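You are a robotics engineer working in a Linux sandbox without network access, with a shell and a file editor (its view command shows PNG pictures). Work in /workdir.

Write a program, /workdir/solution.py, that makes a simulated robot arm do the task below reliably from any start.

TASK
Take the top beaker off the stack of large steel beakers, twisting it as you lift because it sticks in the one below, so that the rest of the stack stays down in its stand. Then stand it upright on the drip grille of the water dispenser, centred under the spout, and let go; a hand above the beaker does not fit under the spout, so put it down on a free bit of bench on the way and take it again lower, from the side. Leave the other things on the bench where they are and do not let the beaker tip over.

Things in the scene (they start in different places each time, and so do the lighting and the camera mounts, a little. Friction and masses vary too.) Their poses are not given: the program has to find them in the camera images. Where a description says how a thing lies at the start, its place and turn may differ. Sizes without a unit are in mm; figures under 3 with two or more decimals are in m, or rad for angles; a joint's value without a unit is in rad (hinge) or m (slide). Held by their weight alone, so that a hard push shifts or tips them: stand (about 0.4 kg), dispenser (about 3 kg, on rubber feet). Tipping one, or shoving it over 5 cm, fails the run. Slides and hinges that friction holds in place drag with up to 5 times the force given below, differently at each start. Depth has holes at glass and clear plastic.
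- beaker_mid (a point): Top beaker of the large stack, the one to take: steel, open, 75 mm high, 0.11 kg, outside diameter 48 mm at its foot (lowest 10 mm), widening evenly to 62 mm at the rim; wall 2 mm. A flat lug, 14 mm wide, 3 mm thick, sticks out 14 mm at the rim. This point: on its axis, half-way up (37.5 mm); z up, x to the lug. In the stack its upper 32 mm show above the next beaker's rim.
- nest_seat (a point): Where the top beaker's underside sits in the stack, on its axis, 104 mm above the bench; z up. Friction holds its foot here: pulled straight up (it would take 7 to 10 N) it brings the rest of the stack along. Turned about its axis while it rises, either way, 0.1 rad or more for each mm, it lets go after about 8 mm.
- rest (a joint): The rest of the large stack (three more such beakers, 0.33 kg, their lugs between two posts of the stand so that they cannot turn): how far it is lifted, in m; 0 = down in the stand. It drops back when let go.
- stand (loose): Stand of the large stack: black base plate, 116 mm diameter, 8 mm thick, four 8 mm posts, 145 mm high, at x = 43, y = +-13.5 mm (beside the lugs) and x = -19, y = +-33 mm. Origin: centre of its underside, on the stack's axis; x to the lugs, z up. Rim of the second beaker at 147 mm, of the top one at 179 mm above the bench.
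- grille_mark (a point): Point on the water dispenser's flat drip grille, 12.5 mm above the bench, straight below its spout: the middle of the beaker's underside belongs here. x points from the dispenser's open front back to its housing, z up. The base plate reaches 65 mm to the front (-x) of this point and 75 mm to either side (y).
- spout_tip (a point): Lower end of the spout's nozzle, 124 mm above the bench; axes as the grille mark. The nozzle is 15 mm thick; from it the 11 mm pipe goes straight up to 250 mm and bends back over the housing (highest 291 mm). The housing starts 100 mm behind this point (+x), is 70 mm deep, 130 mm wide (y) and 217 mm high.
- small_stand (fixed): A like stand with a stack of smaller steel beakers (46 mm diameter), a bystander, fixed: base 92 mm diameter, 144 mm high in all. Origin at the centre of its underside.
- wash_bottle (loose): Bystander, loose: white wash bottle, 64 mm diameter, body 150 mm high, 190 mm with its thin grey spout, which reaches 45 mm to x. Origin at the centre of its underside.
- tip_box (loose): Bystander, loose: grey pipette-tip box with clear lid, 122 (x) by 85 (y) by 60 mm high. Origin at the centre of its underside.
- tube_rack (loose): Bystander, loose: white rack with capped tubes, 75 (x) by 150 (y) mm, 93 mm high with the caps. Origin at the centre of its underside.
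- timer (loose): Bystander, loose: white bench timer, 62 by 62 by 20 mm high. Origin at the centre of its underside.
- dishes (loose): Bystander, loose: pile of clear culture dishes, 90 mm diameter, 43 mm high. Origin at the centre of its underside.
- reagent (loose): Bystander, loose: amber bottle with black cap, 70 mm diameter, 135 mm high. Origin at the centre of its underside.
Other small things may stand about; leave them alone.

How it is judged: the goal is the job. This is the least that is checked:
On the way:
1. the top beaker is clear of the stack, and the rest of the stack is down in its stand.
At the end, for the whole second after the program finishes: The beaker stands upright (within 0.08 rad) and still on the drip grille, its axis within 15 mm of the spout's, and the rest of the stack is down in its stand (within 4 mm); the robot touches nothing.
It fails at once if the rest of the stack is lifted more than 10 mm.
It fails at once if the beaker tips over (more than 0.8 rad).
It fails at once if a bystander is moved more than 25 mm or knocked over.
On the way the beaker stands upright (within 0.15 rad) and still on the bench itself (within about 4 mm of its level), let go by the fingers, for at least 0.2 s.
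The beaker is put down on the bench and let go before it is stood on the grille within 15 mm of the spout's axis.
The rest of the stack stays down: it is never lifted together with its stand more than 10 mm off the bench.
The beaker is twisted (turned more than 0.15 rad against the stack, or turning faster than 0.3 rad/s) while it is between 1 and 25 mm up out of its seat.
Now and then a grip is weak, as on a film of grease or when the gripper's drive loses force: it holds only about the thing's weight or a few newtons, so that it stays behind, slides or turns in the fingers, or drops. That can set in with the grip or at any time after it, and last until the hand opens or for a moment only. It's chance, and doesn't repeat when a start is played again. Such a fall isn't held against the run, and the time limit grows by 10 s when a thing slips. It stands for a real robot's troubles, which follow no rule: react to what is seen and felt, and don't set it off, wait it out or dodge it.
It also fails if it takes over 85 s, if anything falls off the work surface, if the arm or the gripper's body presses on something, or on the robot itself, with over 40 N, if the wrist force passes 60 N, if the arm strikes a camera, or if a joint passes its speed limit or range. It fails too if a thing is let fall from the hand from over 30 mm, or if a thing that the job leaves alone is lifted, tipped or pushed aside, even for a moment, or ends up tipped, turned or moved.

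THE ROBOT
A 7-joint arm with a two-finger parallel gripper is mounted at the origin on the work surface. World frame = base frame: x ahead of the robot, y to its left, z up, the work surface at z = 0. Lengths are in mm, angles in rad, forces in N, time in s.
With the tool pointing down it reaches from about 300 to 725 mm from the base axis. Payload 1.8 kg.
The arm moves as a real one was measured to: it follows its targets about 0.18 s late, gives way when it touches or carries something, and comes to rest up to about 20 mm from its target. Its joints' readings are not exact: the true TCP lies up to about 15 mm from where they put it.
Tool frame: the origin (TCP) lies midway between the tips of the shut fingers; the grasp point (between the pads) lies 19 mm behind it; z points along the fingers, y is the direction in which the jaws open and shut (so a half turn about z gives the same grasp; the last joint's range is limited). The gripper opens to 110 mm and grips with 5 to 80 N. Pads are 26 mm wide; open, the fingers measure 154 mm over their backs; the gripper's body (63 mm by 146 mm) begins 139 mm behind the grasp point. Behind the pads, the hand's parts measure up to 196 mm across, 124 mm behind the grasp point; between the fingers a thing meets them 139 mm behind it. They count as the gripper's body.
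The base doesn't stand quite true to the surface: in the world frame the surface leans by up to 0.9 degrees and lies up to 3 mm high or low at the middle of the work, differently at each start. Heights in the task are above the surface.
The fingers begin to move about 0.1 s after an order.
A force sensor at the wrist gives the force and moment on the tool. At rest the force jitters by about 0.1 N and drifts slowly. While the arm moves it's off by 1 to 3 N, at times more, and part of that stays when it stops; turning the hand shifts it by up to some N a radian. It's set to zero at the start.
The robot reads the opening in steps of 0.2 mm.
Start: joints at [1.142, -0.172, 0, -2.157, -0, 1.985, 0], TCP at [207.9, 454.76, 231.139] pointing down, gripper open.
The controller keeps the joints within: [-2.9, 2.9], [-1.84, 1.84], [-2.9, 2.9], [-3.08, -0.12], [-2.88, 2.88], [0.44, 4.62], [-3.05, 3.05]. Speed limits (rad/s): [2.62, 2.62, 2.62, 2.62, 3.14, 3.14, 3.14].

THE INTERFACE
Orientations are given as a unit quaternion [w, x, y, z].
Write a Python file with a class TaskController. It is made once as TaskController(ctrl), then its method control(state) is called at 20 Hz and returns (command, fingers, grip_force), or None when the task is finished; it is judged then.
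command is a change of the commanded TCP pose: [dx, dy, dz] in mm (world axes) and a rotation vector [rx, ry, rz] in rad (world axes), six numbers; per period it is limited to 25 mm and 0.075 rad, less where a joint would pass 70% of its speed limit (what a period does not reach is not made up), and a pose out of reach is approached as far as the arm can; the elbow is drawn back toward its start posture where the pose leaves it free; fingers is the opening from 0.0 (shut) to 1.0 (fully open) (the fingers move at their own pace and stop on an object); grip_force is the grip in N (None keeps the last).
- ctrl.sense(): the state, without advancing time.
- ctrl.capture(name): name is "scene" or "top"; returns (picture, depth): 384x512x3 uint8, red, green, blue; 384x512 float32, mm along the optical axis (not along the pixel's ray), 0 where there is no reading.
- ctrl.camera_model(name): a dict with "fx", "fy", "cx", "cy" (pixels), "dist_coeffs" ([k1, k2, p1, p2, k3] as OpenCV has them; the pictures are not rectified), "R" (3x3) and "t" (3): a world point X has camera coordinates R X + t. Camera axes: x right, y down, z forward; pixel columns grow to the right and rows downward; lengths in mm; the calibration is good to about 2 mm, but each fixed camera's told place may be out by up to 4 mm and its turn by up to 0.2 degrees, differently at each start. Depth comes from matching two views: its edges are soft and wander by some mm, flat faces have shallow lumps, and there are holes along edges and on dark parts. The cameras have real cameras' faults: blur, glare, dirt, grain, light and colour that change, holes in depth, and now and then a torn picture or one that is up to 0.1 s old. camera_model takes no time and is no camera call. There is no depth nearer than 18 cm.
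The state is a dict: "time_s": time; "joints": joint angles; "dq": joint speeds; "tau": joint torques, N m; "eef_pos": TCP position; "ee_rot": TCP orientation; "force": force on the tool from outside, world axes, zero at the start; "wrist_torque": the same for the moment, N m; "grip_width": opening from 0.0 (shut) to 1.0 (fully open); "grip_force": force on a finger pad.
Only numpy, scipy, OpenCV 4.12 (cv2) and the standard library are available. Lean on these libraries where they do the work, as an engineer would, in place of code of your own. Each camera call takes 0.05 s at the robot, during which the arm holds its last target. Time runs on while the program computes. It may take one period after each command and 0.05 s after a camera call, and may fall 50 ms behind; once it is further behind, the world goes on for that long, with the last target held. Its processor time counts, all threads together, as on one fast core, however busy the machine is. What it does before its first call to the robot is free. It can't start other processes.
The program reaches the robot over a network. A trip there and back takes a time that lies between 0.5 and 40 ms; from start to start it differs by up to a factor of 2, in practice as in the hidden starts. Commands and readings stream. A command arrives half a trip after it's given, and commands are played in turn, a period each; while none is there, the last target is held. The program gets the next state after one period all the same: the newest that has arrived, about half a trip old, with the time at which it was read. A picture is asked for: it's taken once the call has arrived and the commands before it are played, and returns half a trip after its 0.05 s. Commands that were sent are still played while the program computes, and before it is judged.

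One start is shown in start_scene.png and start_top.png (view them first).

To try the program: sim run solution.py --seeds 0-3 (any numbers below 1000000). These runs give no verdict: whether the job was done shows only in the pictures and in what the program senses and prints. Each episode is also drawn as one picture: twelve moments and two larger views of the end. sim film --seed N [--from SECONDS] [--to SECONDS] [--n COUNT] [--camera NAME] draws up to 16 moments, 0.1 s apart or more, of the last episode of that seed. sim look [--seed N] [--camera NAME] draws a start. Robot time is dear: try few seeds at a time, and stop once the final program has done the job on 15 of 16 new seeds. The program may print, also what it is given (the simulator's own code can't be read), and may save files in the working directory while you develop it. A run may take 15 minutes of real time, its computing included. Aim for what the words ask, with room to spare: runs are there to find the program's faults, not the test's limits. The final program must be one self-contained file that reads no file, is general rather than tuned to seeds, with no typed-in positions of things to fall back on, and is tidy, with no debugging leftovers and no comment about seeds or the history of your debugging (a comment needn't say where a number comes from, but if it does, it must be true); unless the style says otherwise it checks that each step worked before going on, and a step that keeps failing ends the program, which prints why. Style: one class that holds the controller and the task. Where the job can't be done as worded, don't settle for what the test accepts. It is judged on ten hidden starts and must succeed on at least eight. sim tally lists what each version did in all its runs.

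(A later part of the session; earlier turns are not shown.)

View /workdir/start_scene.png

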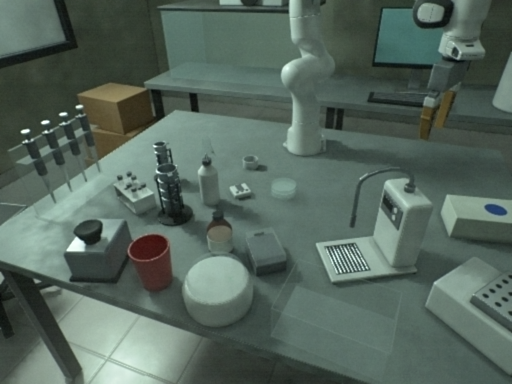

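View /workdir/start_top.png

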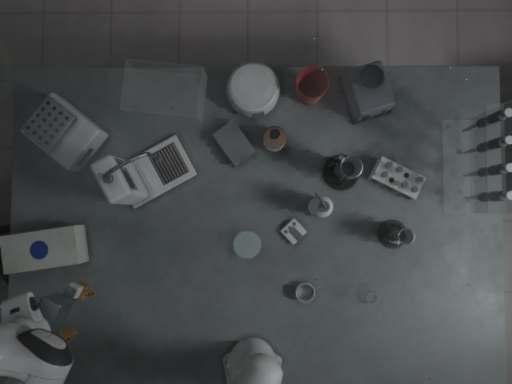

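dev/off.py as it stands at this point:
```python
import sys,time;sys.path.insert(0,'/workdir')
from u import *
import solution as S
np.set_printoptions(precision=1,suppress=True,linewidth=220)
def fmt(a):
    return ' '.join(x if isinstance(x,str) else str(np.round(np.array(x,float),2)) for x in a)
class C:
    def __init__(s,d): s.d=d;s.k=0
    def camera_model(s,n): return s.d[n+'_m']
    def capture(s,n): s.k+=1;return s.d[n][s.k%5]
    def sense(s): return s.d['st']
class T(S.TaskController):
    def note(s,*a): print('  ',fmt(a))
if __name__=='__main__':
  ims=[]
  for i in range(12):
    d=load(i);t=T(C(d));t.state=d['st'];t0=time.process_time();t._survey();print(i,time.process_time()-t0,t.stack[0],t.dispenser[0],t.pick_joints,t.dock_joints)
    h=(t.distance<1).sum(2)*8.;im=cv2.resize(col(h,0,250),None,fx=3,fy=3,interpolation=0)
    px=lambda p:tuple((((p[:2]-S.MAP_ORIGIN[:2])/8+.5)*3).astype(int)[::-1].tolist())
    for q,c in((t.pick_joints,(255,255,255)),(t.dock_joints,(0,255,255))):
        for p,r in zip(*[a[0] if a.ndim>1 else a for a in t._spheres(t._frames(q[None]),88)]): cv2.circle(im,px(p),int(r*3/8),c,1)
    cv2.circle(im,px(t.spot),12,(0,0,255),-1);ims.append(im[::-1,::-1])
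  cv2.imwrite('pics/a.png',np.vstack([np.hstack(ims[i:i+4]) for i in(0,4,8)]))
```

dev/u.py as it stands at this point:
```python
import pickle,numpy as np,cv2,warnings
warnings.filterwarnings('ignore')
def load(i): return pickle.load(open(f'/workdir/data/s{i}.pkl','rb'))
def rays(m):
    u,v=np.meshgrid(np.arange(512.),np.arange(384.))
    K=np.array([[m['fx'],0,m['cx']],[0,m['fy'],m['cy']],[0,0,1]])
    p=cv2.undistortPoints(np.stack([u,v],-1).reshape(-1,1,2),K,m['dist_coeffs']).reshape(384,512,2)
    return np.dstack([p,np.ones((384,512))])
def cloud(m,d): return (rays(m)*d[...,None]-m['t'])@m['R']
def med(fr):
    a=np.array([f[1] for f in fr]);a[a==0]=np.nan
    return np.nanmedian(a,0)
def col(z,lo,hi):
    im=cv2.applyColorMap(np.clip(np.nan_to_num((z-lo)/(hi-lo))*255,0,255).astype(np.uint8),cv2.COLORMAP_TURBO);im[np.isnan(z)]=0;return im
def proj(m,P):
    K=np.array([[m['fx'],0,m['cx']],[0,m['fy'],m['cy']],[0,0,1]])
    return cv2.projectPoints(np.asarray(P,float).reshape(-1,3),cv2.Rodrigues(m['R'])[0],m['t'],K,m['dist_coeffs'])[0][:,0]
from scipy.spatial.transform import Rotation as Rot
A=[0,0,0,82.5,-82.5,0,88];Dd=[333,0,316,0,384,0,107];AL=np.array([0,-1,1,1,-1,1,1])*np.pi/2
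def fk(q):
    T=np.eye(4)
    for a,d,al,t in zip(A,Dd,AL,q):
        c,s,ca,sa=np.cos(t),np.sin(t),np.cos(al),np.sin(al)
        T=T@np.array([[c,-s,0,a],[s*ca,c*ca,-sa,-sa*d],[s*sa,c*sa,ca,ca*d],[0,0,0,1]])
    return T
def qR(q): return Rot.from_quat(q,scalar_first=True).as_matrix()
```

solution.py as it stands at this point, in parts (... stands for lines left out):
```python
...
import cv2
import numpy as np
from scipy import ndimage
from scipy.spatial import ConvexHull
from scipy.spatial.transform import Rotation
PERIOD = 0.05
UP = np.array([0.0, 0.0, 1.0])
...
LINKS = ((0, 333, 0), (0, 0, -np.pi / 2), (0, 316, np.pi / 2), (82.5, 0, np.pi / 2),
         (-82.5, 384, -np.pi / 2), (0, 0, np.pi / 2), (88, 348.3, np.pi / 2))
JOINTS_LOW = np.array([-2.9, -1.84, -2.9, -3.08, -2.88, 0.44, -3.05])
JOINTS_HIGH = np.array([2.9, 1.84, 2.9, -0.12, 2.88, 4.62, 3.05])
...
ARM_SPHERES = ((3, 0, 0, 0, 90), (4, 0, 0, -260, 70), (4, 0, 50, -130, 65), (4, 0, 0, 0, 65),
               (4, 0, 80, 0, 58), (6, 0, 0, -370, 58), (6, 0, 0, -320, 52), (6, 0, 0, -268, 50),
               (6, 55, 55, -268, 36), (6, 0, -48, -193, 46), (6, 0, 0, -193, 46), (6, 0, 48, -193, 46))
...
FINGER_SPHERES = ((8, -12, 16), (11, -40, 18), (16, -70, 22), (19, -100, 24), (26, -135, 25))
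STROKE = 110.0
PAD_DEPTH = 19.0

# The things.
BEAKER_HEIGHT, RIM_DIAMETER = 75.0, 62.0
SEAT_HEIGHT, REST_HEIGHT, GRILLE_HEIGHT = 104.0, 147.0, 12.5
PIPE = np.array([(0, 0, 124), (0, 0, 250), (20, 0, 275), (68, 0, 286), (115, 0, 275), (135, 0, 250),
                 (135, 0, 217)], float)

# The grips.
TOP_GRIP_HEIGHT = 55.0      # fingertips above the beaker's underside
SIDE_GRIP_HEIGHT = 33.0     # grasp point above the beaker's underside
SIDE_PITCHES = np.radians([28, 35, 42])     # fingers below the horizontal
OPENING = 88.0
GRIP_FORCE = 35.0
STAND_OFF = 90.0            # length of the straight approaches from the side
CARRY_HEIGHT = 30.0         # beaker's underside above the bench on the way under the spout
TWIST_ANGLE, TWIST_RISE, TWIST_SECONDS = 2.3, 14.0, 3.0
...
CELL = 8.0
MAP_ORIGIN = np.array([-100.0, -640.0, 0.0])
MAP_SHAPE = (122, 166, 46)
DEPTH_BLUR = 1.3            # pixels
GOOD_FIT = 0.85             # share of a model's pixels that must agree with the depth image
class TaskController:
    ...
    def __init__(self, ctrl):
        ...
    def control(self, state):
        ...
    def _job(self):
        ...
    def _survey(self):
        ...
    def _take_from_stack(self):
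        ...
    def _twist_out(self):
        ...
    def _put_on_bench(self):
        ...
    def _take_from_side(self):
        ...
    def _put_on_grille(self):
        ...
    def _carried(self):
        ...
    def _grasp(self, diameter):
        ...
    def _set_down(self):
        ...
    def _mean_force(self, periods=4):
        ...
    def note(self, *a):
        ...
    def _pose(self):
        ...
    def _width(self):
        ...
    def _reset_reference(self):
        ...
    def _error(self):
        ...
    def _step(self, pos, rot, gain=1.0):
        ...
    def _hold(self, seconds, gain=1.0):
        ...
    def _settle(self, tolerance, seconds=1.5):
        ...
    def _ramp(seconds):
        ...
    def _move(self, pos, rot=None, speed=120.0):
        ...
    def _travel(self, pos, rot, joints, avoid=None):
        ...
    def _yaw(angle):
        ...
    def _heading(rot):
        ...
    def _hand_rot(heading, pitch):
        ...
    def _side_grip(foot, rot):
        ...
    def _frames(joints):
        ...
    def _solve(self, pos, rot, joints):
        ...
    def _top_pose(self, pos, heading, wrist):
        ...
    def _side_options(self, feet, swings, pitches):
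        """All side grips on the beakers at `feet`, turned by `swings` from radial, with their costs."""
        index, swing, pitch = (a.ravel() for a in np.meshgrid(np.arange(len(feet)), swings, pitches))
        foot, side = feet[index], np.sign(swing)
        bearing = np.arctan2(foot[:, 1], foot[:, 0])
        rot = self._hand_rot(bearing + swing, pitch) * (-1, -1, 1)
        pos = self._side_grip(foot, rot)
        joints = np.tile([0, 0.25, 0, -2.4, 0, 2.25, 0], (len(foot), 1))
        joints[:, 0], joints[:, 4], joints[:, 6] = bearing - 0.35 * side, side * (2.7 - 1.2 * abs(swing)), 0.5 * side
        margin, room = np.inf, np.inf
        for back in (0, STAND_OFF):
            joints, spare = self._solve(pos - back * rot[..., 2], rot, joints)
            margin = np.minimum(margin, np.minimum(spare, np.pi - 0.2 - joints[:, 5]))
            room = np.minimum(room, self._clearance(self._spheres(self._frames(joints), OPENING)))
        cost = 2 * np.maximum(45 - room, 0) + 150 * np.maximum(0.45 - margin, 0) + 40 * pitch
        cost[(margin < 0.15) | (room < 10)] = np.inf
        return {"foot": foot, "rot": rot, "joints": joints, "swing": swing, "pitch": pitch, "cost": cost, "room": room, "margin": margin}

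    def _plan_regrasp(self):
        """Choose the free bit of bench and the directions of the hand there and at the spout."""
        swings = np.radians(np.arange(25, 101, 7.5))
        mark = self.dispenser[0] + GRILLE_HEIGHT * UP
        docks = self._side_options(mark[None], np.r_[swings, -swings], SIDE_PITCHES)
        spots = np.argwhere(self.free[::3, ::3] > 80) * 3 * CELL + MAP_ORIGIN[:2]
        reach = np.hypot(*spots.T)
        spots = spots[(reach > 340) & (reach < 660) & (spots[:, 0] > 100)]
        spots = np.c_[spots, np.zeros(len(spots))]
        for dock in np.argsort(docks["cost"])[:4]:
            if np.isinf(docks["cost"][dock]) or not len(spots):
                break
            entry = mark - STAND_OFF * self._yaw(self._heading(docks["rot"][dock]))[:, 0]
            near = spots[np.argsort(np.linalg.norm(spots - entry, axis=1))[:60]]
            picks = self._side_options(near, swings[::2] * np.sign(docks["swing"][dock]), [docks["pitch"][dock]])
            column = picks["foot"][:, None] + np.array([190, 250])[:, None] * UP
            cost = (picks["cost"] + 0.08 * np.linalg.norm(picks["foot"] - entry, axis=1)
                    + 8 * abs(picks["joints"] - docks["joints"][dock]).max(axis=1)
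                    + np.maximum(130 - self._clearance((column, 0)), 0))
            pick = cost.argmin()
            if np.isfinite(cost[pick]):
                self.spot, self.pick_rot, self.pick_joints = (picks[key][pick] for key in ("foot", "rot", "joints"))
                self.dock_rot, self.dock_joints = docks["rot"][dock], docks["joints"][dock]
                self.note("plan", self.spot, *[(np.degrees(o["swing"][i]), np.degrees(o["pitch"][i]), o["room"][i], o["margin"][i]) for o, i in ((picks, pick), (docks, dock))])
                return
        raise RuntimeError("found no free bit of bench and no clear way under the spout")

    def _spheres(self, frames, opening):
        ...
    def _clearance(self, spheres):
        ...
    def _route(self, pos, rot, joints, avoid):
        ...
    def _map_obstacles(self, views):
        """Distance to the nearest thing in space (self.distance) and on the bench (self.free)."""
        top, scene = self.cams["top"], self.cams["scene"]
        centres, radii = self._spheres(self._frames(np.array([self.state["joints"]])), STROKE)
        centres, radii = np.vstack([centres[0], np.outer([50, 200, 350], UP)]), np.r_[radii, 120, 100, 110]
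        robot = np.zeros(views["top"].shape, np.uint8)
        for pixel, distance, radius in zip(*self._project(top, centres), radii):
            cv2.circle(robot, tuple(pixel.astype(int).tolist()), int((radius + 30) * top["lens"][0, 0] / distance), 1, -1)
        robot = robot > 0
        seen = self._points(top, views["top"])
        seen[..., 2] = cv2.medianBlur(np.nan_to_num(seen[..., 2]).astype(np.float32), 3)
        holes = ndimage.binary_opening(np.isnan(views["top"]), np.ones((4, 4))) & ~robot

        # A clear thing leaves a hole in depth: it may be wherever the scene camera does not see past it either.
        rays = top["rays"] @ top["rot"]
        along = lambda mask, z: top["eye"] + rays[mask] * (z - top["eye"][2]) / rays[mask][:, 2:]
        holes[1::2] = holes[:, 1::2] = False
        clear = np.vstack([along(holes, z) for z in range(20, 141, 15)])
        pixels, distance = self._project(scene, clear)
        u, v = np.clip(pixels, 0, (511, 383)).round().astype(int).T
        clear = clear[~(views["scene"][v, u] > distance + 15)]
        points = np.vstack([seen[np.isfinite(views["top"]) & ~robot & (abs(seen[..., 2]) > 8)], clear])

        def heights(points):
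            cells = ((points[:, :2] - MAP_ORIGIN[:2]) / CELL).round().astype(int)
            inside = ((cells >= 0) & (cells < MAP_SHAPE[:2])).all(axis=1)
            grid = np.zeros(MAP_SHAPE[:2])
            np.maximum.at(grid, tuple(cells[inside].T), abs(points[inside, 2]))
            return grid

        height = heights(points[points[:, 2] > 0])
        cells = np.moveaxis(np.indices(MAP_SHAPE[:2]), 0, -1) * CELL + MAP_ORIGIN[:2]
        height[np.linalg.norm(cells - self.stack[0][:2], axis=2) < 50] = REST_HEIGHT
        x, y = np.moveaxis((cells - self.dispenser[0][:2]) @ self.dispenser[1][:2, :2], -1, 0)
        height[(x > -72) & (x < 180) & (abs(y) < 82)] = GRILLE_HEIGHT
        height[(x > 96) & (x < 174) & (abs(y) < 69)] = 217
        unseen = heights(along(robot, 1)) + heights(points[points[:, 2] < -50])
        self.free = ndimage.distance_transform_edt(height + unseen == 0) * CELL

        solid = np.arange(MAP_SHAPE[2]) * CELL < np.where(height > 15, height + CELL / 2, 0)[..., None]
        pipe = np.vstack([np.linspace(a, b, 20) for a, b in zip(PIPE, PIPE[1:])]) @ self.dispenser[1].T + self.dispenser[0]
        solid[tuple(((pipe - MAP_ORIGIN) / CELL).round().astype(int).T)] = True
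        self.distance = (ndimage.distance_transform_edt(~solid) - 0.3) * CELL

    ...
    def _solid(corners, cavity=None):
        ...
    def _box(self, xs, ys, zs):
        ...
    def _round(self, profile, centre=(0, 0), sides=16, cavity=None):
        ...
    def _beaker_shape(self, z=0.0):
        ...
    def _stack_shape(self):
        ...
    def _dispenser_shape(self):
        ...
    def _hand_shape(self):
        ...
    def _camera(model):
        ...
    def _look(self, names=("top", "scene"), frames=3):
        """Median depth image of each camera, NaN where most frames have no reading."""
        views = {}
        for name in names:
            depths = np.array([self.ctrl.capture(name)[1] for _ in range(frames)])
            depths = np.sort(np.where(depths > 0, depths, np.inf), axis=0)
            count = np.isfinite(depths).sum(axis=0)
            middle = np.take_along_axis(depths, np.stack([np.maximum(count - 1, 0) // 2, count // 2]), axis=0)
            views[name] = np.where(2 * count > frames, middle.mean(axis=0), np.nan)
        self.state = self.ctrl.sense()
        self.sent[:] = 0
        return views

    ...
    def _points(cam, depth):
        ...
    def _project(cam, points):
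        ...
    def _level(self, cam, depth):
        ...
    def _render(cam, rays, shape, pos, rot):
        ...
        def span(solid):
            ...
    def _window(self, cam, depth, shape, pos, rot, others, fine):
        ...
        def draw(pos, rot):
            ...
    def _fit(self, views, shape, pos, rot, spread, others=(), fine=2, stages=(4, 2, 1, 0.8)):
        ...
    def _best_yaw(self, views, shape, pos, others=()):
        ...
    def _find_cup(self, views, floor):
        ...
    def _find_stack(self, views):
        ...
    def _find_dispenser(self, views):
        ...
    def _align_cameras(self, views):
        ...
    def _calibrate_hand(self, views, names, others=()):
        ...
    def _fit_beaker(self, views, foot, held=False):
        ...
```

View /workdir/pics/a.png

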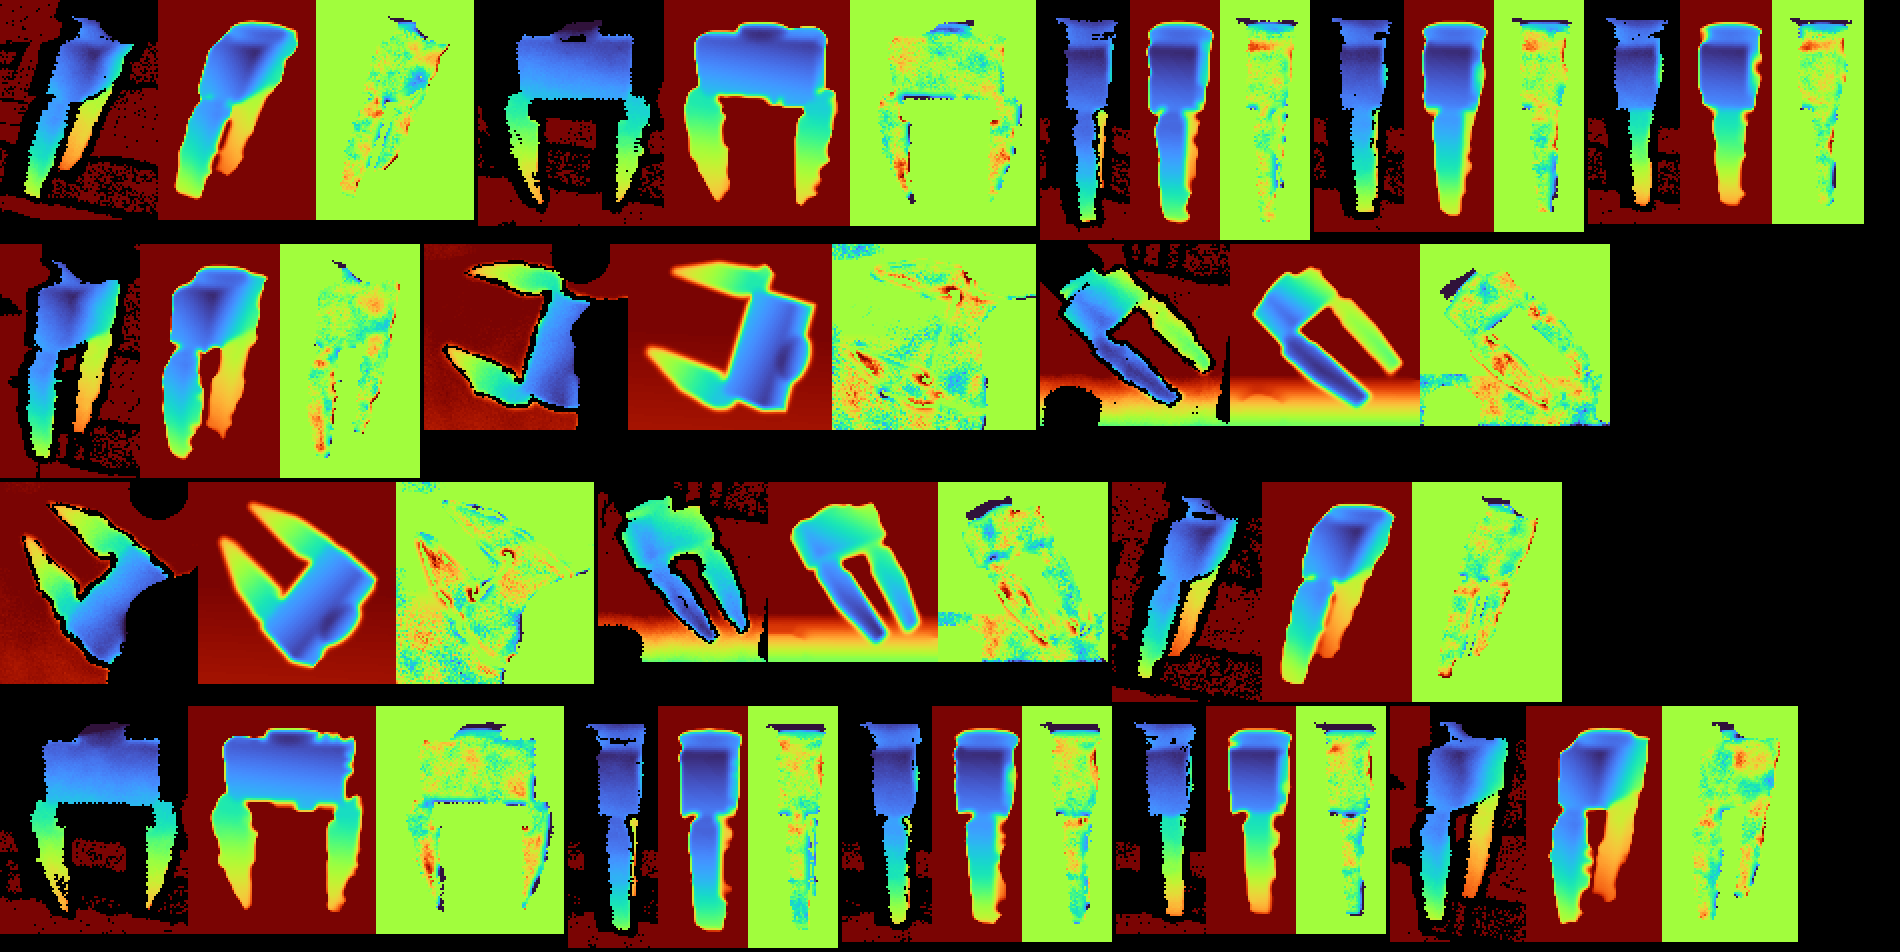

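```bash
cd /workdir; sed -i 's/        self.sent\[:\] = 0/        self.sent = np.zeros((12, 6))/' solution.py; export OMP_NUM_THREADS=1 OPENBLAS_NUM_THREADS=1; python3 dev/off.py
```

```text
   hand [ 0.6  0.8 -1. ] 0.95
   plan [332. 296.   0.] [70.  42.  60.7  0.6] [47.5 42.  58.2  0.5]
0 1.44978826 [530.7 -29.2   0. ] [492.1 317.3   0. ] [ 0.1  0.1  0.  -2.5  0.9  2.   0.6] [ 0.2  0.1  0.  -2.5  1.3  2.3  0.8]
   hand [-10.5   4.5  -4. ] 0.95
   plan [308. 152.   0.] [85.  42.  40.4  0.5] [47.5 42.  28.6  0.5]
1 1.208077726 [552.3 -96.3   0. ] [504.1 196.9   0. ] [-0.3  0.   0.  -2.5  0.7  1.9  0.5] [-0.1 -0.   0.  -2.6  1.3  2.3  0.8]
   hand [-1.9  0.7 -3.4] 0.95
   plan [332. 296.   0.] [70.  35.  45.8  0.6] [40.  35.  45.6  0.6]
2 1.2038936099999997 [ 553.  -271.1    0. ] [530.3 324.2   0. ] [ 0.   0.2  0.  -2.4  0.9  1.9  0.5] [ 0.1  0.1  0.  -2.5  1.6  2.3  0.7]
   hand [-5.3 -3.3 -4.8] 0.92
   plan [356. 320.   0.] [55.  35.  53.5  0.5] [32.5 35.  37.3  0.5]
3 0.9591574330000006 [ 621.4 -146.3    0. ] [587.4 263.4   0. ] [ 0.   0.1  0.  -2.6  1.2  2.1  0.5] [ 0.1  0.1  0.  -2.5  1.8  2.4  0.6]
   hand [-8.8 -2.2 -2.1] 0.94
Traceback (most recent call last):
  File "/workdir/dev/off.py", line 17, in <module>
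    d=load(i);t=T(C(d));t.state=d['st'];t0=time.process_time();t._survey();print(i,time.process_time()-t0,t.stack[0],t.dispenser[0],t.pick_joints,t.dock_joints)
                                                               ~~~~~~~~~^^
  File "/workdir/solution.py", line 97, in _survey
    self._plan_regrasp()
    ~~~~~~~~~~~~~~~~~~^^
  File "/workdir/solution.py", line 383, in _plan_regrasp
    raise RuntimeError("found no free bit of bench and no clear way under the spout")
RuntimeError: found no free bit of bench and no clear way under the spout
```

```bash
cd /workdir; python3 - <<'E'
s=open('dev/off.py').read()
s=s.replace("t._survey();print(","\n    try: t._survey()\n    except RuntimeError as e: print(e);t.pick_joints=t.dock_joints=d['st']['joints'];t.spot=np.zeros(3)\n    print(")
open('dev/off.py','w').write(s)
E
export OMP_NUM_THREADS=1 OPENBLAS_NUM_THREADS=1; python3 dev/off.py
```

View /workdir/pics/a.png

```text
   hand [ 0.6  0.8 -1. ] 0.95
   plan [332. 296.   0.] [70.  42.  60.7  0.6] [47.5 42.  58.2  0.5]
0 1.529722228 [530.7 -29.2   0. ] [492.1 317.3   0. ] [ 0.1  0.1  0.  -2.5  0.9  2.   0.6] [ 0.2  0.1  0.  -2.5  1.3  2.3  0.8]
   hand [-10.5   4.5  -4. ] 0.95
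   plan [308. 152.   0.] [85.  42.  40.4  0.5] [47.5 42.  28.6  0.5]
1 0.921522537 [552.3 -96.3   0. ] [504.1 196.9   0. ] [-0.3  0.   0.  -2.5  0.7  1.9  0.5] [-0.1 -0.   0.  -2.6  1.3  2.3  0.8]
   hand [-1.9  0.7 -3.4] 0.95
   plan [332. 296.   0.] [70.  35.  45.8  0.6] [40.  35.  45.6  0.6]
2 0.9567384050000003 [ 553.  -271.1    0. ] [530.3 324.2   0. ] [ 0.   0.2  0.  -2.4  0.9  1.9  0.5] [ 0.1  0.1  0.  -2.5  1.6  2.3  0.7]
   hand [-5.3 -3.3 -4.8] 0.92
   plan [356. 320.   0.] [55.  35.  53.5  0.5] [32.5 35.  37.3  0.5]
3 1.0354085790000003 [ 621.4 -146.3    0. ] [587.4 263.4   0. ] [ 0.   0.1  0.  -2.6  1.2  2.1  0.5] [ 0.1  0.1  0.  -2.5  1.8  2.4  0.6]
   hand [-8.8 -2.2 -2.1] 0.94
found no free bit of bench and no clear way under the spout
4 0.8168311140000002 [682.3 -91.7   0. ] [536.6 202.7   0. ] [ 1.1 -0.2  0.  -2.2  0.   2.  -0. ] [ 1.1 -0.2  0.  -2.2  0.   2.  -0. ]
   hand [-5.6 -2.6 -1. ] 0.91
   plan [380. 296.   0.] [55.  28.  53.9  0.5] [47.5 28.  50.2  0.8]
5 0.8476566620000003 [ 545.2 -391.6    0. ] [547.5 369.    0. ] [-0.1  0.2  0.  -2.6  1.2  2.   0.4] [ 0.1  0.4  0.  -2.3  1.5  2.1  0.6]
   hand [-10.7  -2.3  -2.7] 0.93
   plan [308. 272.   0.] [70.  42.  44.9  0.5] [25.  42.  28.   0.3]
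6 1.021389567 [ 386.3 -433.9    0. ] [544.  192.9   0. ] [ 0.   0.   0.  -2.6  0.9  2.   0.6] [ 0.1 -0.1  0.  -2.7  1.9  2.7  0.7]
   hand [-7.9 -3.  -1.1] 0.94
   plan [284. 248.   0.] [70.  35.  45.6  0.4] [47.5 35.  44.7  0.5]
7 1.2761062570000004 [ 673.5 -121.     0. ] [461.5 306.    0. ] [-0.1  0.1  0.  -2.6  0.9  1.9  0.4] [ 0.   0.1  0.  -2.6  1.4  2.2  0.6]
   hand [-7.6 -1.7 -2.7] 0.94
   plan [428. 200.   0.] [70.  42.  46.5  0.6] [62.5 42.  41.6  0.7]
8 1.8488248479999996 [ 443.1 -383.6    0. ] [571.9 302.5   0. ] [-0.2  0.1  0.  -2.4  0.9  2.   0.7] [ 0.1  0.4  0.  -2.1  1.1  2.1  0.9]
   hand [-1.6  0.2 -1.9] 0.96
   plan [404. 176.   0.] [100.   42.   47.6   0.9] [70.  42.  49.2  0.8]
9 1.093324033 [ 470.3 -332.     0. ] [533.1 293.7   0. ] [-0.1  0.4  0.  -2.   0.6  1.7  0.5] [ 0.   0.4  0.  -2.   1.   2.   0.8]
   hand [-4.6  0.5 -3.1] 0.93
found no free bit of bench and no clear way under the spout
10 1.2286657259999991 [525.1   1.3   0. ] [607.7 289.    0. ] [ 1.1 -0.2  0.  -2.2  0.   2.  -0. ] [ 1.1 -0.2  0.  -2.2  0.   2.  -0. ]
   hand [-11.2  -1.2  -1.2] 0.93
   plan [236. 272.   0.] [70.  28.  74.4  0.5] [55.  28.  61.6  0.6]
11 1.1352005069999986 [ 338.3 -307.1    0. ] [407.1 312.    0. ] [-0.1  0.2  0.  -2.5  0.9  1.8  0.3] [-0.1  0.2  0.  -2.5  1.3  2.   0.5]
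```

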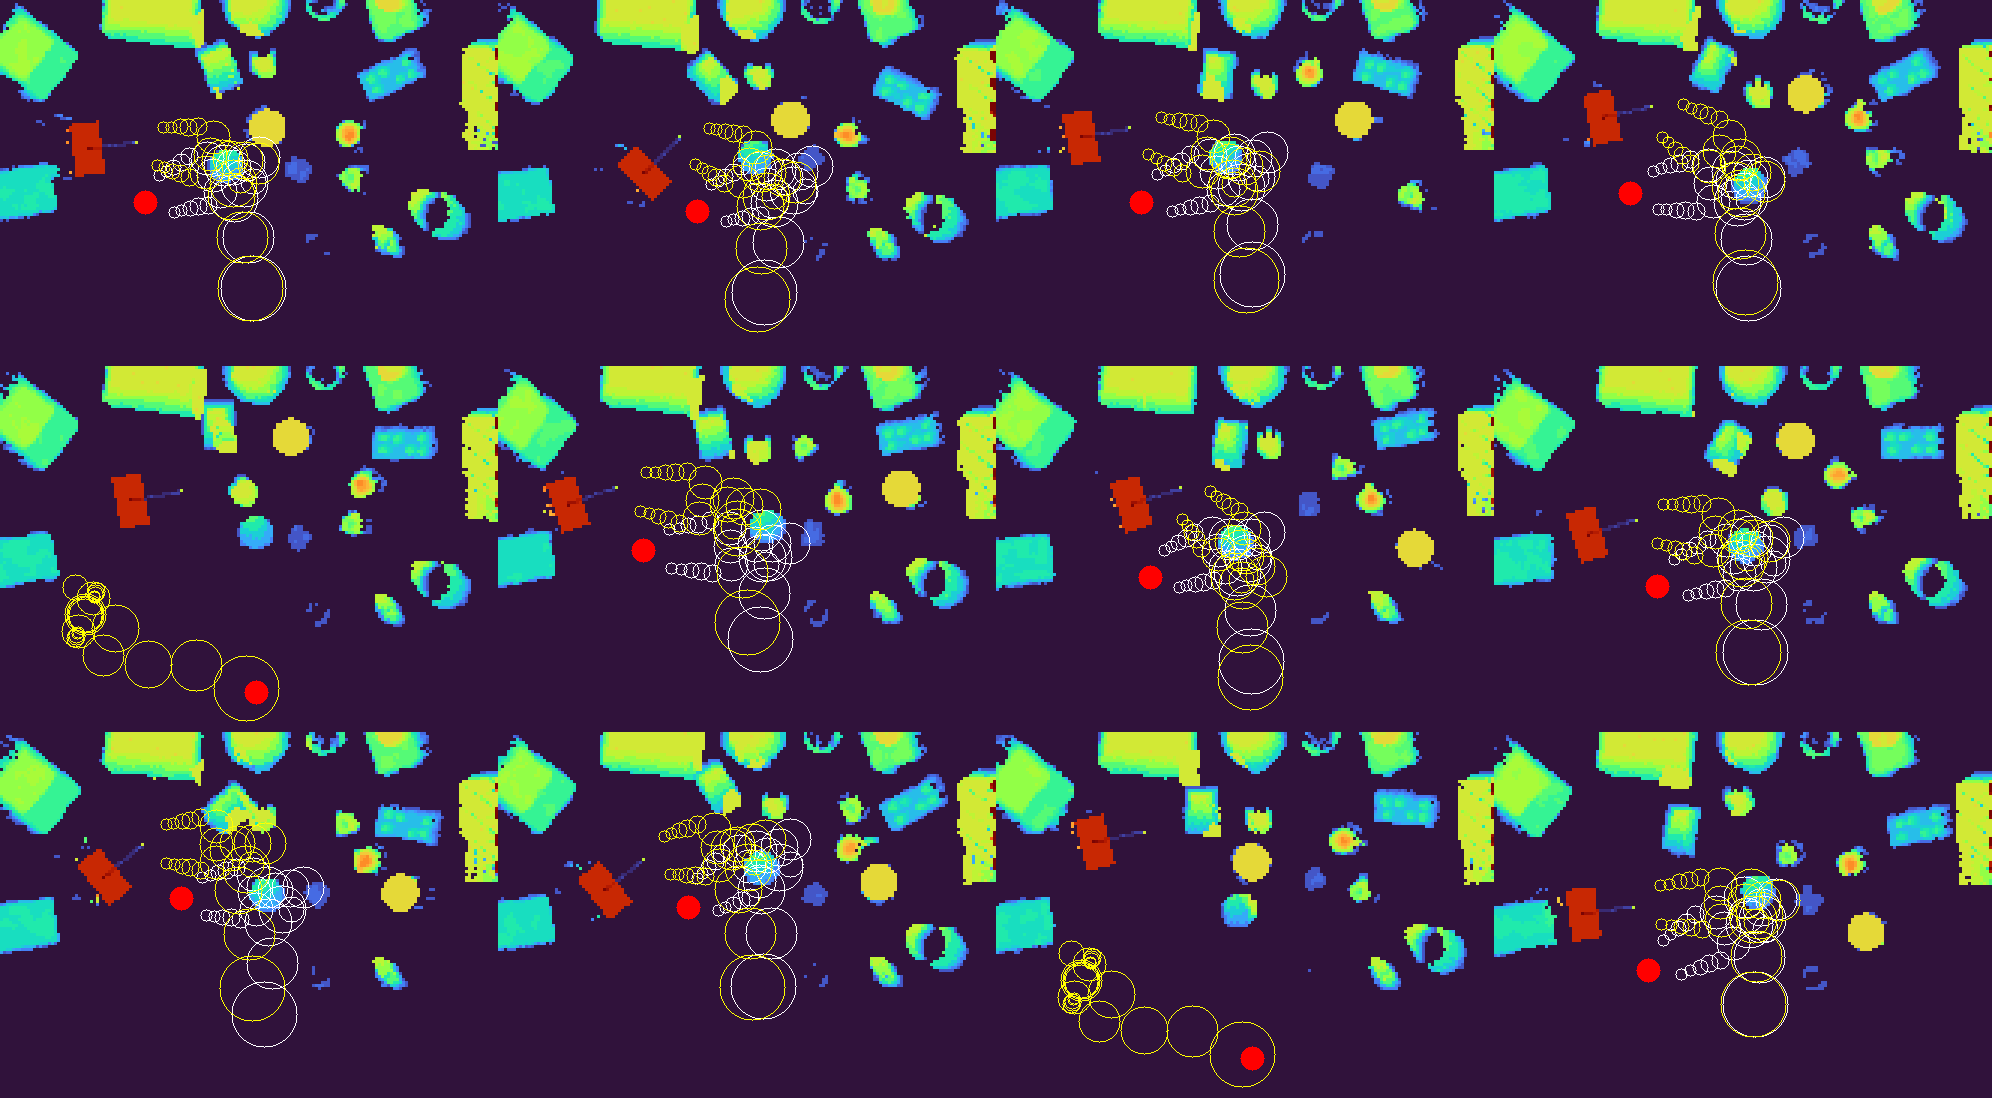

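```bash
cd /workdir; python3 - <<'E'
s=open('solution.py').read()
a=s.index("        holes = ndimage.binary_opening(np.isnan(views");b=s.index("        def heights(")
s=s[:a]+'''        points = [seen[np.isfinite(views["top"]) & ~robot & (abs(seen[..., 2]) > 8)]]

        # A clear thing leaves a hole in depth; it counts as tall unless its outline tells what it is.
        rays = top["rays"] @ top["rot"]
        along = lambda mask, z: top["eye"] + rays[mask] * (z - top["eye"][2]) / rays[mask][:, 2:]
        holes, count = ndimage.label(ndimage.binary_opening(np.isnan(views["top"]), np.ones((5, 5))) & ~robot)
        for hole in (holes == label for label in range(1, count + 1)):
            size = sorted(cv2.minAreaRect(along(hole, 50)[:, :2].astype(np.float32))[1])
            tall = next((z for *outline, z in LOW_CLEAR_THINGS if np.allclose(size, outline, atol=10)), 140)
            points += [along(hole, z) for z in np.linspace(20, tall, 3)]
        points = np.vstack(points)

'''+s[b:]
s=s.replace('top, scene = self.cams["top"], self.cams["scene"]','top = self.cams["top"]')
s=s.replace("# The grips.","LOW_CLEAR_THINGS = ((90, 90, 43), (85, 122, 60))    # dishes and tip box: width, length, height\n\n# The grips.").replace("(135, 0, 217)], float)\n\n","(135, 0, 217)], float)\n")
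s=s.replace("2 * np.maximum(45 - room, 0) + 150 * np.maximum(0.45 - margin, 0) + 40 * pitch","2 * np.maximum(40 - room, 0) + 150 * np.maximum(0.45 - margin, 0) + 80 * pitch + 40 * (side < 0)")
s=s.replace('np.argsort(docks["cost"])[:4]','np.argsort(docks["cost"])[:12]')
open('solution.py','w').write(s)
E
export OMP_NUM_THREADS=1 OPENBLAS_NUM_THREADS=1; python3 dev/off.py | grep -v hand
cat > dev/run.py <<'E'
import sys,os,pickle,numpy as np
src=open('/workdir/solution.py').read()
exec(src)
Base=TaskController
np.set_printoptions(precision=2,suppress=True,linewidth=200)
def fmt(a): return ' '.join(x if isinstance(x,str) else str(np.round(np.array(x,float),2)) for x in a)
class TaskController(Base):
    def __init__(s,c):
        super().__init__(c);s.log=[];s.looks=[];s.id=os.getpid();print('id',s.id)
    def note(s,*a): print('%.1f'%s.state['time_s'],fmt(a))
    def _look(s,*a,**k):
        v=super()._look(*a,**k);s.looks.append((s.state,{n:d.astype(np.float32) for n,d in v.items()},s.offset.copy()));return v
    def control(s,st):
        try: c=super().control(st)
        except Exception:
            import traceback;traceback.print_exc();c=None
        g=s.job;names=[]
        while g is not None and hasattr(g,'gi_code'): names.append(g.gi_code.co_name);g=g.gi_yieldfrom
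        if hasattr(s,'ref_pos'): s.log.append((st,s.ref_pos,s._error(),s.opening,'/'.join(n[1:] for n in names[1:-1]),None if c is None else c[0]))
        if c is None:
            keep={k:v for k,v in s.__dict__.items() if k in('tilt','offset','stack','dispenser','spot')}
            keep['cams']={n:{k:v for k,v in c_.items()} for n,c_ in s.cams.items()}
            pickle.dump((s.log,s.looks,keep),open('/workdir/data/r%d.pkl'%s.id,'wb'))
        return c
E
cat > dev/show.py <<'E'
import sys
from u import *
np.set_printoptions(precision=1,suppress=True,linewidth=220,formatter={'float':lambda x:'%6.1f'%x})
log,_,_=pickle.load(open(f'/workdir/data/r{sys.argv[1]}.pkl','rb'))
a,b,n=float(sys.argv[2]),float(sys.argv[3]),int(sys.argv[4])
for k,(st,ref,e,op,name,c) in enumerate(log):
    if a<=st['time_s']<=b and k%n==0: print('%5.2f'%st['time_s'],ref,'e',e[:3],e[3:]*100,'F',st['force'],'Mz %.2f'%st['wrist_torque'][2],'w %.1f/%.0f %.1f'%(st['grip_width']*110,op,st['grip_force']),name)
E
sim run dev/run.py --seeds 0-0
```

```text
   plan [308. 320.   0.] [55.  28.  48.6  0.5] [32.5 28.  45.2  0.4]
0 1.4252701650000001 [530.7 -29.2   0. ] [492.1 317.3   0. ] [-0.   0.2  0.  -2.6  1.2  1.9  0.4] [ 0.1  0.1  0.  -2.7  1.9  2.2  0.4]
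   plan [332. 104.   0.] [100.   42.   36.2   0.6] [62.5 42.  38.3  0.7]
1 0.9180975609999997 [552.3 -96.3   0. ] [504.1 196.9   0. ] [-0.3  0.2  0.  -2.3  0.6  1.8  0.4] [-0.2  0.1  0.  -2.4  1.1  2.1  0.8]
   plan [332. 296.   0.] [55.  28.  41.8  0.5] [32.5 28.  45.   0.5]
2 0.9534587170000002 [ 553.  -271.1    0. ] [530.3 324.2   0. ] [-0.1  0.2  0.  -2.6  1.2  2.   0.4] [ 0.1  0.1  0.  -2.6  1.9  2.2  0.4]
   plan [356. 344.   0.] [55.  28.  41.3  0.6] [32.5 28.  34.   0.6]
3 0.9683687359999995 [ 621.4 -146.3    0. ] [587.4 263.4   0. ] [ 0.   0.2  0.  -2.5  1.3  2.   0.4] [ 0.   0.2  0.  -2.5  1.9  2.3  0.5]
found no free bit of bench and no clear way under the spout
4 0.9397708079999996 [682.3 -91.7   0. ] [536.6 202.7   0. ] [ 1.1 -0.2  0.  -2.2  0.   2.  -0. ] [ 1.1 -0.2  0.  -2.2  0.   2.  -0. ]
   plan [524. 200.   0.] [40.  28.  38.9  0.5] [32.5 28.  40.4  0.6]
5 0.8102070619999999 [ 545.2 -391.6    0. ] [547.5 369.    0. ] [-0.2  0.2  0.  -2.6  1.7  2.1  0.4] [ 0.2  0.2  0.  -2.5  1.9  2.3  0.5]
   plan [356. 176.   0.] [85.  42.  42.1  0.6] [85.  42.  37.5  1. ]
6 0.8720850040000006 [ 386.3 -433.9    0. ] [544.  192.9   0. ] [-0.2  0.1  0.  -2.4  0.7  1.9  0.5] [-0.1  0.5  0.  -1.8  0.8  1.8  0.8]
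   plan [236. 320.   0.] [70.  28.  42.8  0.6] [40.  28.  47.   0.4]
7 1.0423585810000011 [ 673.5 -121.     0. ] [461.5 306.    0. ] [ 0.1  0.3  0.  -2.5  0.9  1.8  0.4] [-0.   0.1  0.  -2.7  1.6  2.1  0.4]
   plan [380. 224.   0.] [55.  28.  42.4  0.4] [32.5 28.  27.2  0.6]
8 1.267430773000001 [ 443.1 -383.6    0. ] [571.9 302.5   0. ] [-0.3  0.1  0.  -2.6  1.2  1.9  0.4] [ 0.1  0.2  0.  -2.5  1.9  2.3  0.5]
   plan [404. 176.   0.] [55.  28.  40.5  0.4] [55.  28.  37.1  0.8]
9 1.1012459580000016 [ 470.3 -332.     0. ] [533.1 293.7   0. ] [-0.4  0.1  0.  -2.6  1.2  1.9  0.4] [-0.1  0.4  0.  -2.3  1.3  2.   0.6]
   plan [404. 272.   0.] [55.  42.  41.5  0.5] [40.  42.  27.9  0.4]
10 1.47336561 [525.1   1.3   0. ] [607.7 289.    0. ] [ 0.  -0.   0.  -2.6  1.2  2.2  0.7] [ 0.2  0.2  0.  -2.3  1.5  2.5  0.9]
   plan [236. 272.   0.] [70.  28.  80.3  0.5] [55.  28.  59.2  0.6]
11 1.292898095 [ 338.3 -307.1    0. ] [407.1 312.    0. ] [-0.1  0.2  0.  -2.5  0.9  1.8  0.3] [-0.1  0.2  0.  -2.5  1.3  2.   0.5]
seed 0: ran (48.66 s, 1.17 s of it while the program computed)
  peaks (forces smoothed over 0.04 s; joint_speed as a share of its limit): {'wrist_N': 3.61, 'joint_speed': 0.27}
  printed:
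    id 18262
    0.8 hand [ 0.3   0.37 -0.86] 0.94
    0.8 plan [308. 320.   0.] [55.   28.   48.56  0.45] [32.5  28.   45.3   0.39]
    0.8 route 7.3 37.3 298.99 4.0
    7.4 hand [ 3.1   8.06 -0.26] 0.87
    13.7 touch 60.72 -0.84 0.79
    19.5 route 3.0 20.9 232.3 3.3
    24.9 down [309.95 322.37  54.3 ]
    26.3 route 0.34 26.7 108.52 4.05
    32.3 hand [ 3.25 -1.87  4.8 ] 0.96
    32.3 beaker [299.27 321.99   0.  ] [-8.73  1.99  0.  ] -1.42 0.99
    37.2 touch 54.25 -0.27 2.28
    38.2 route 13.86 43.86 54.08 1.6
    42.2 hand [-1.09 -2.55 -1.08] 0.93
    42.2 beaker [489.67 314.7   28.21] [-1.64 -0.79  1.18] -2.04 0.99
    44.7 down [502.72 333.96  36.62]
    47.3 beaker [494.04 318.36  12.5 ] [1.51 1.17 0.  ] -2.01 1.0
    The beaker stands on the grille, 1.9 mm from the spout's axis.
seed 0 drawn, picture: /workdir/pics/film_16_0.png
1 run
```

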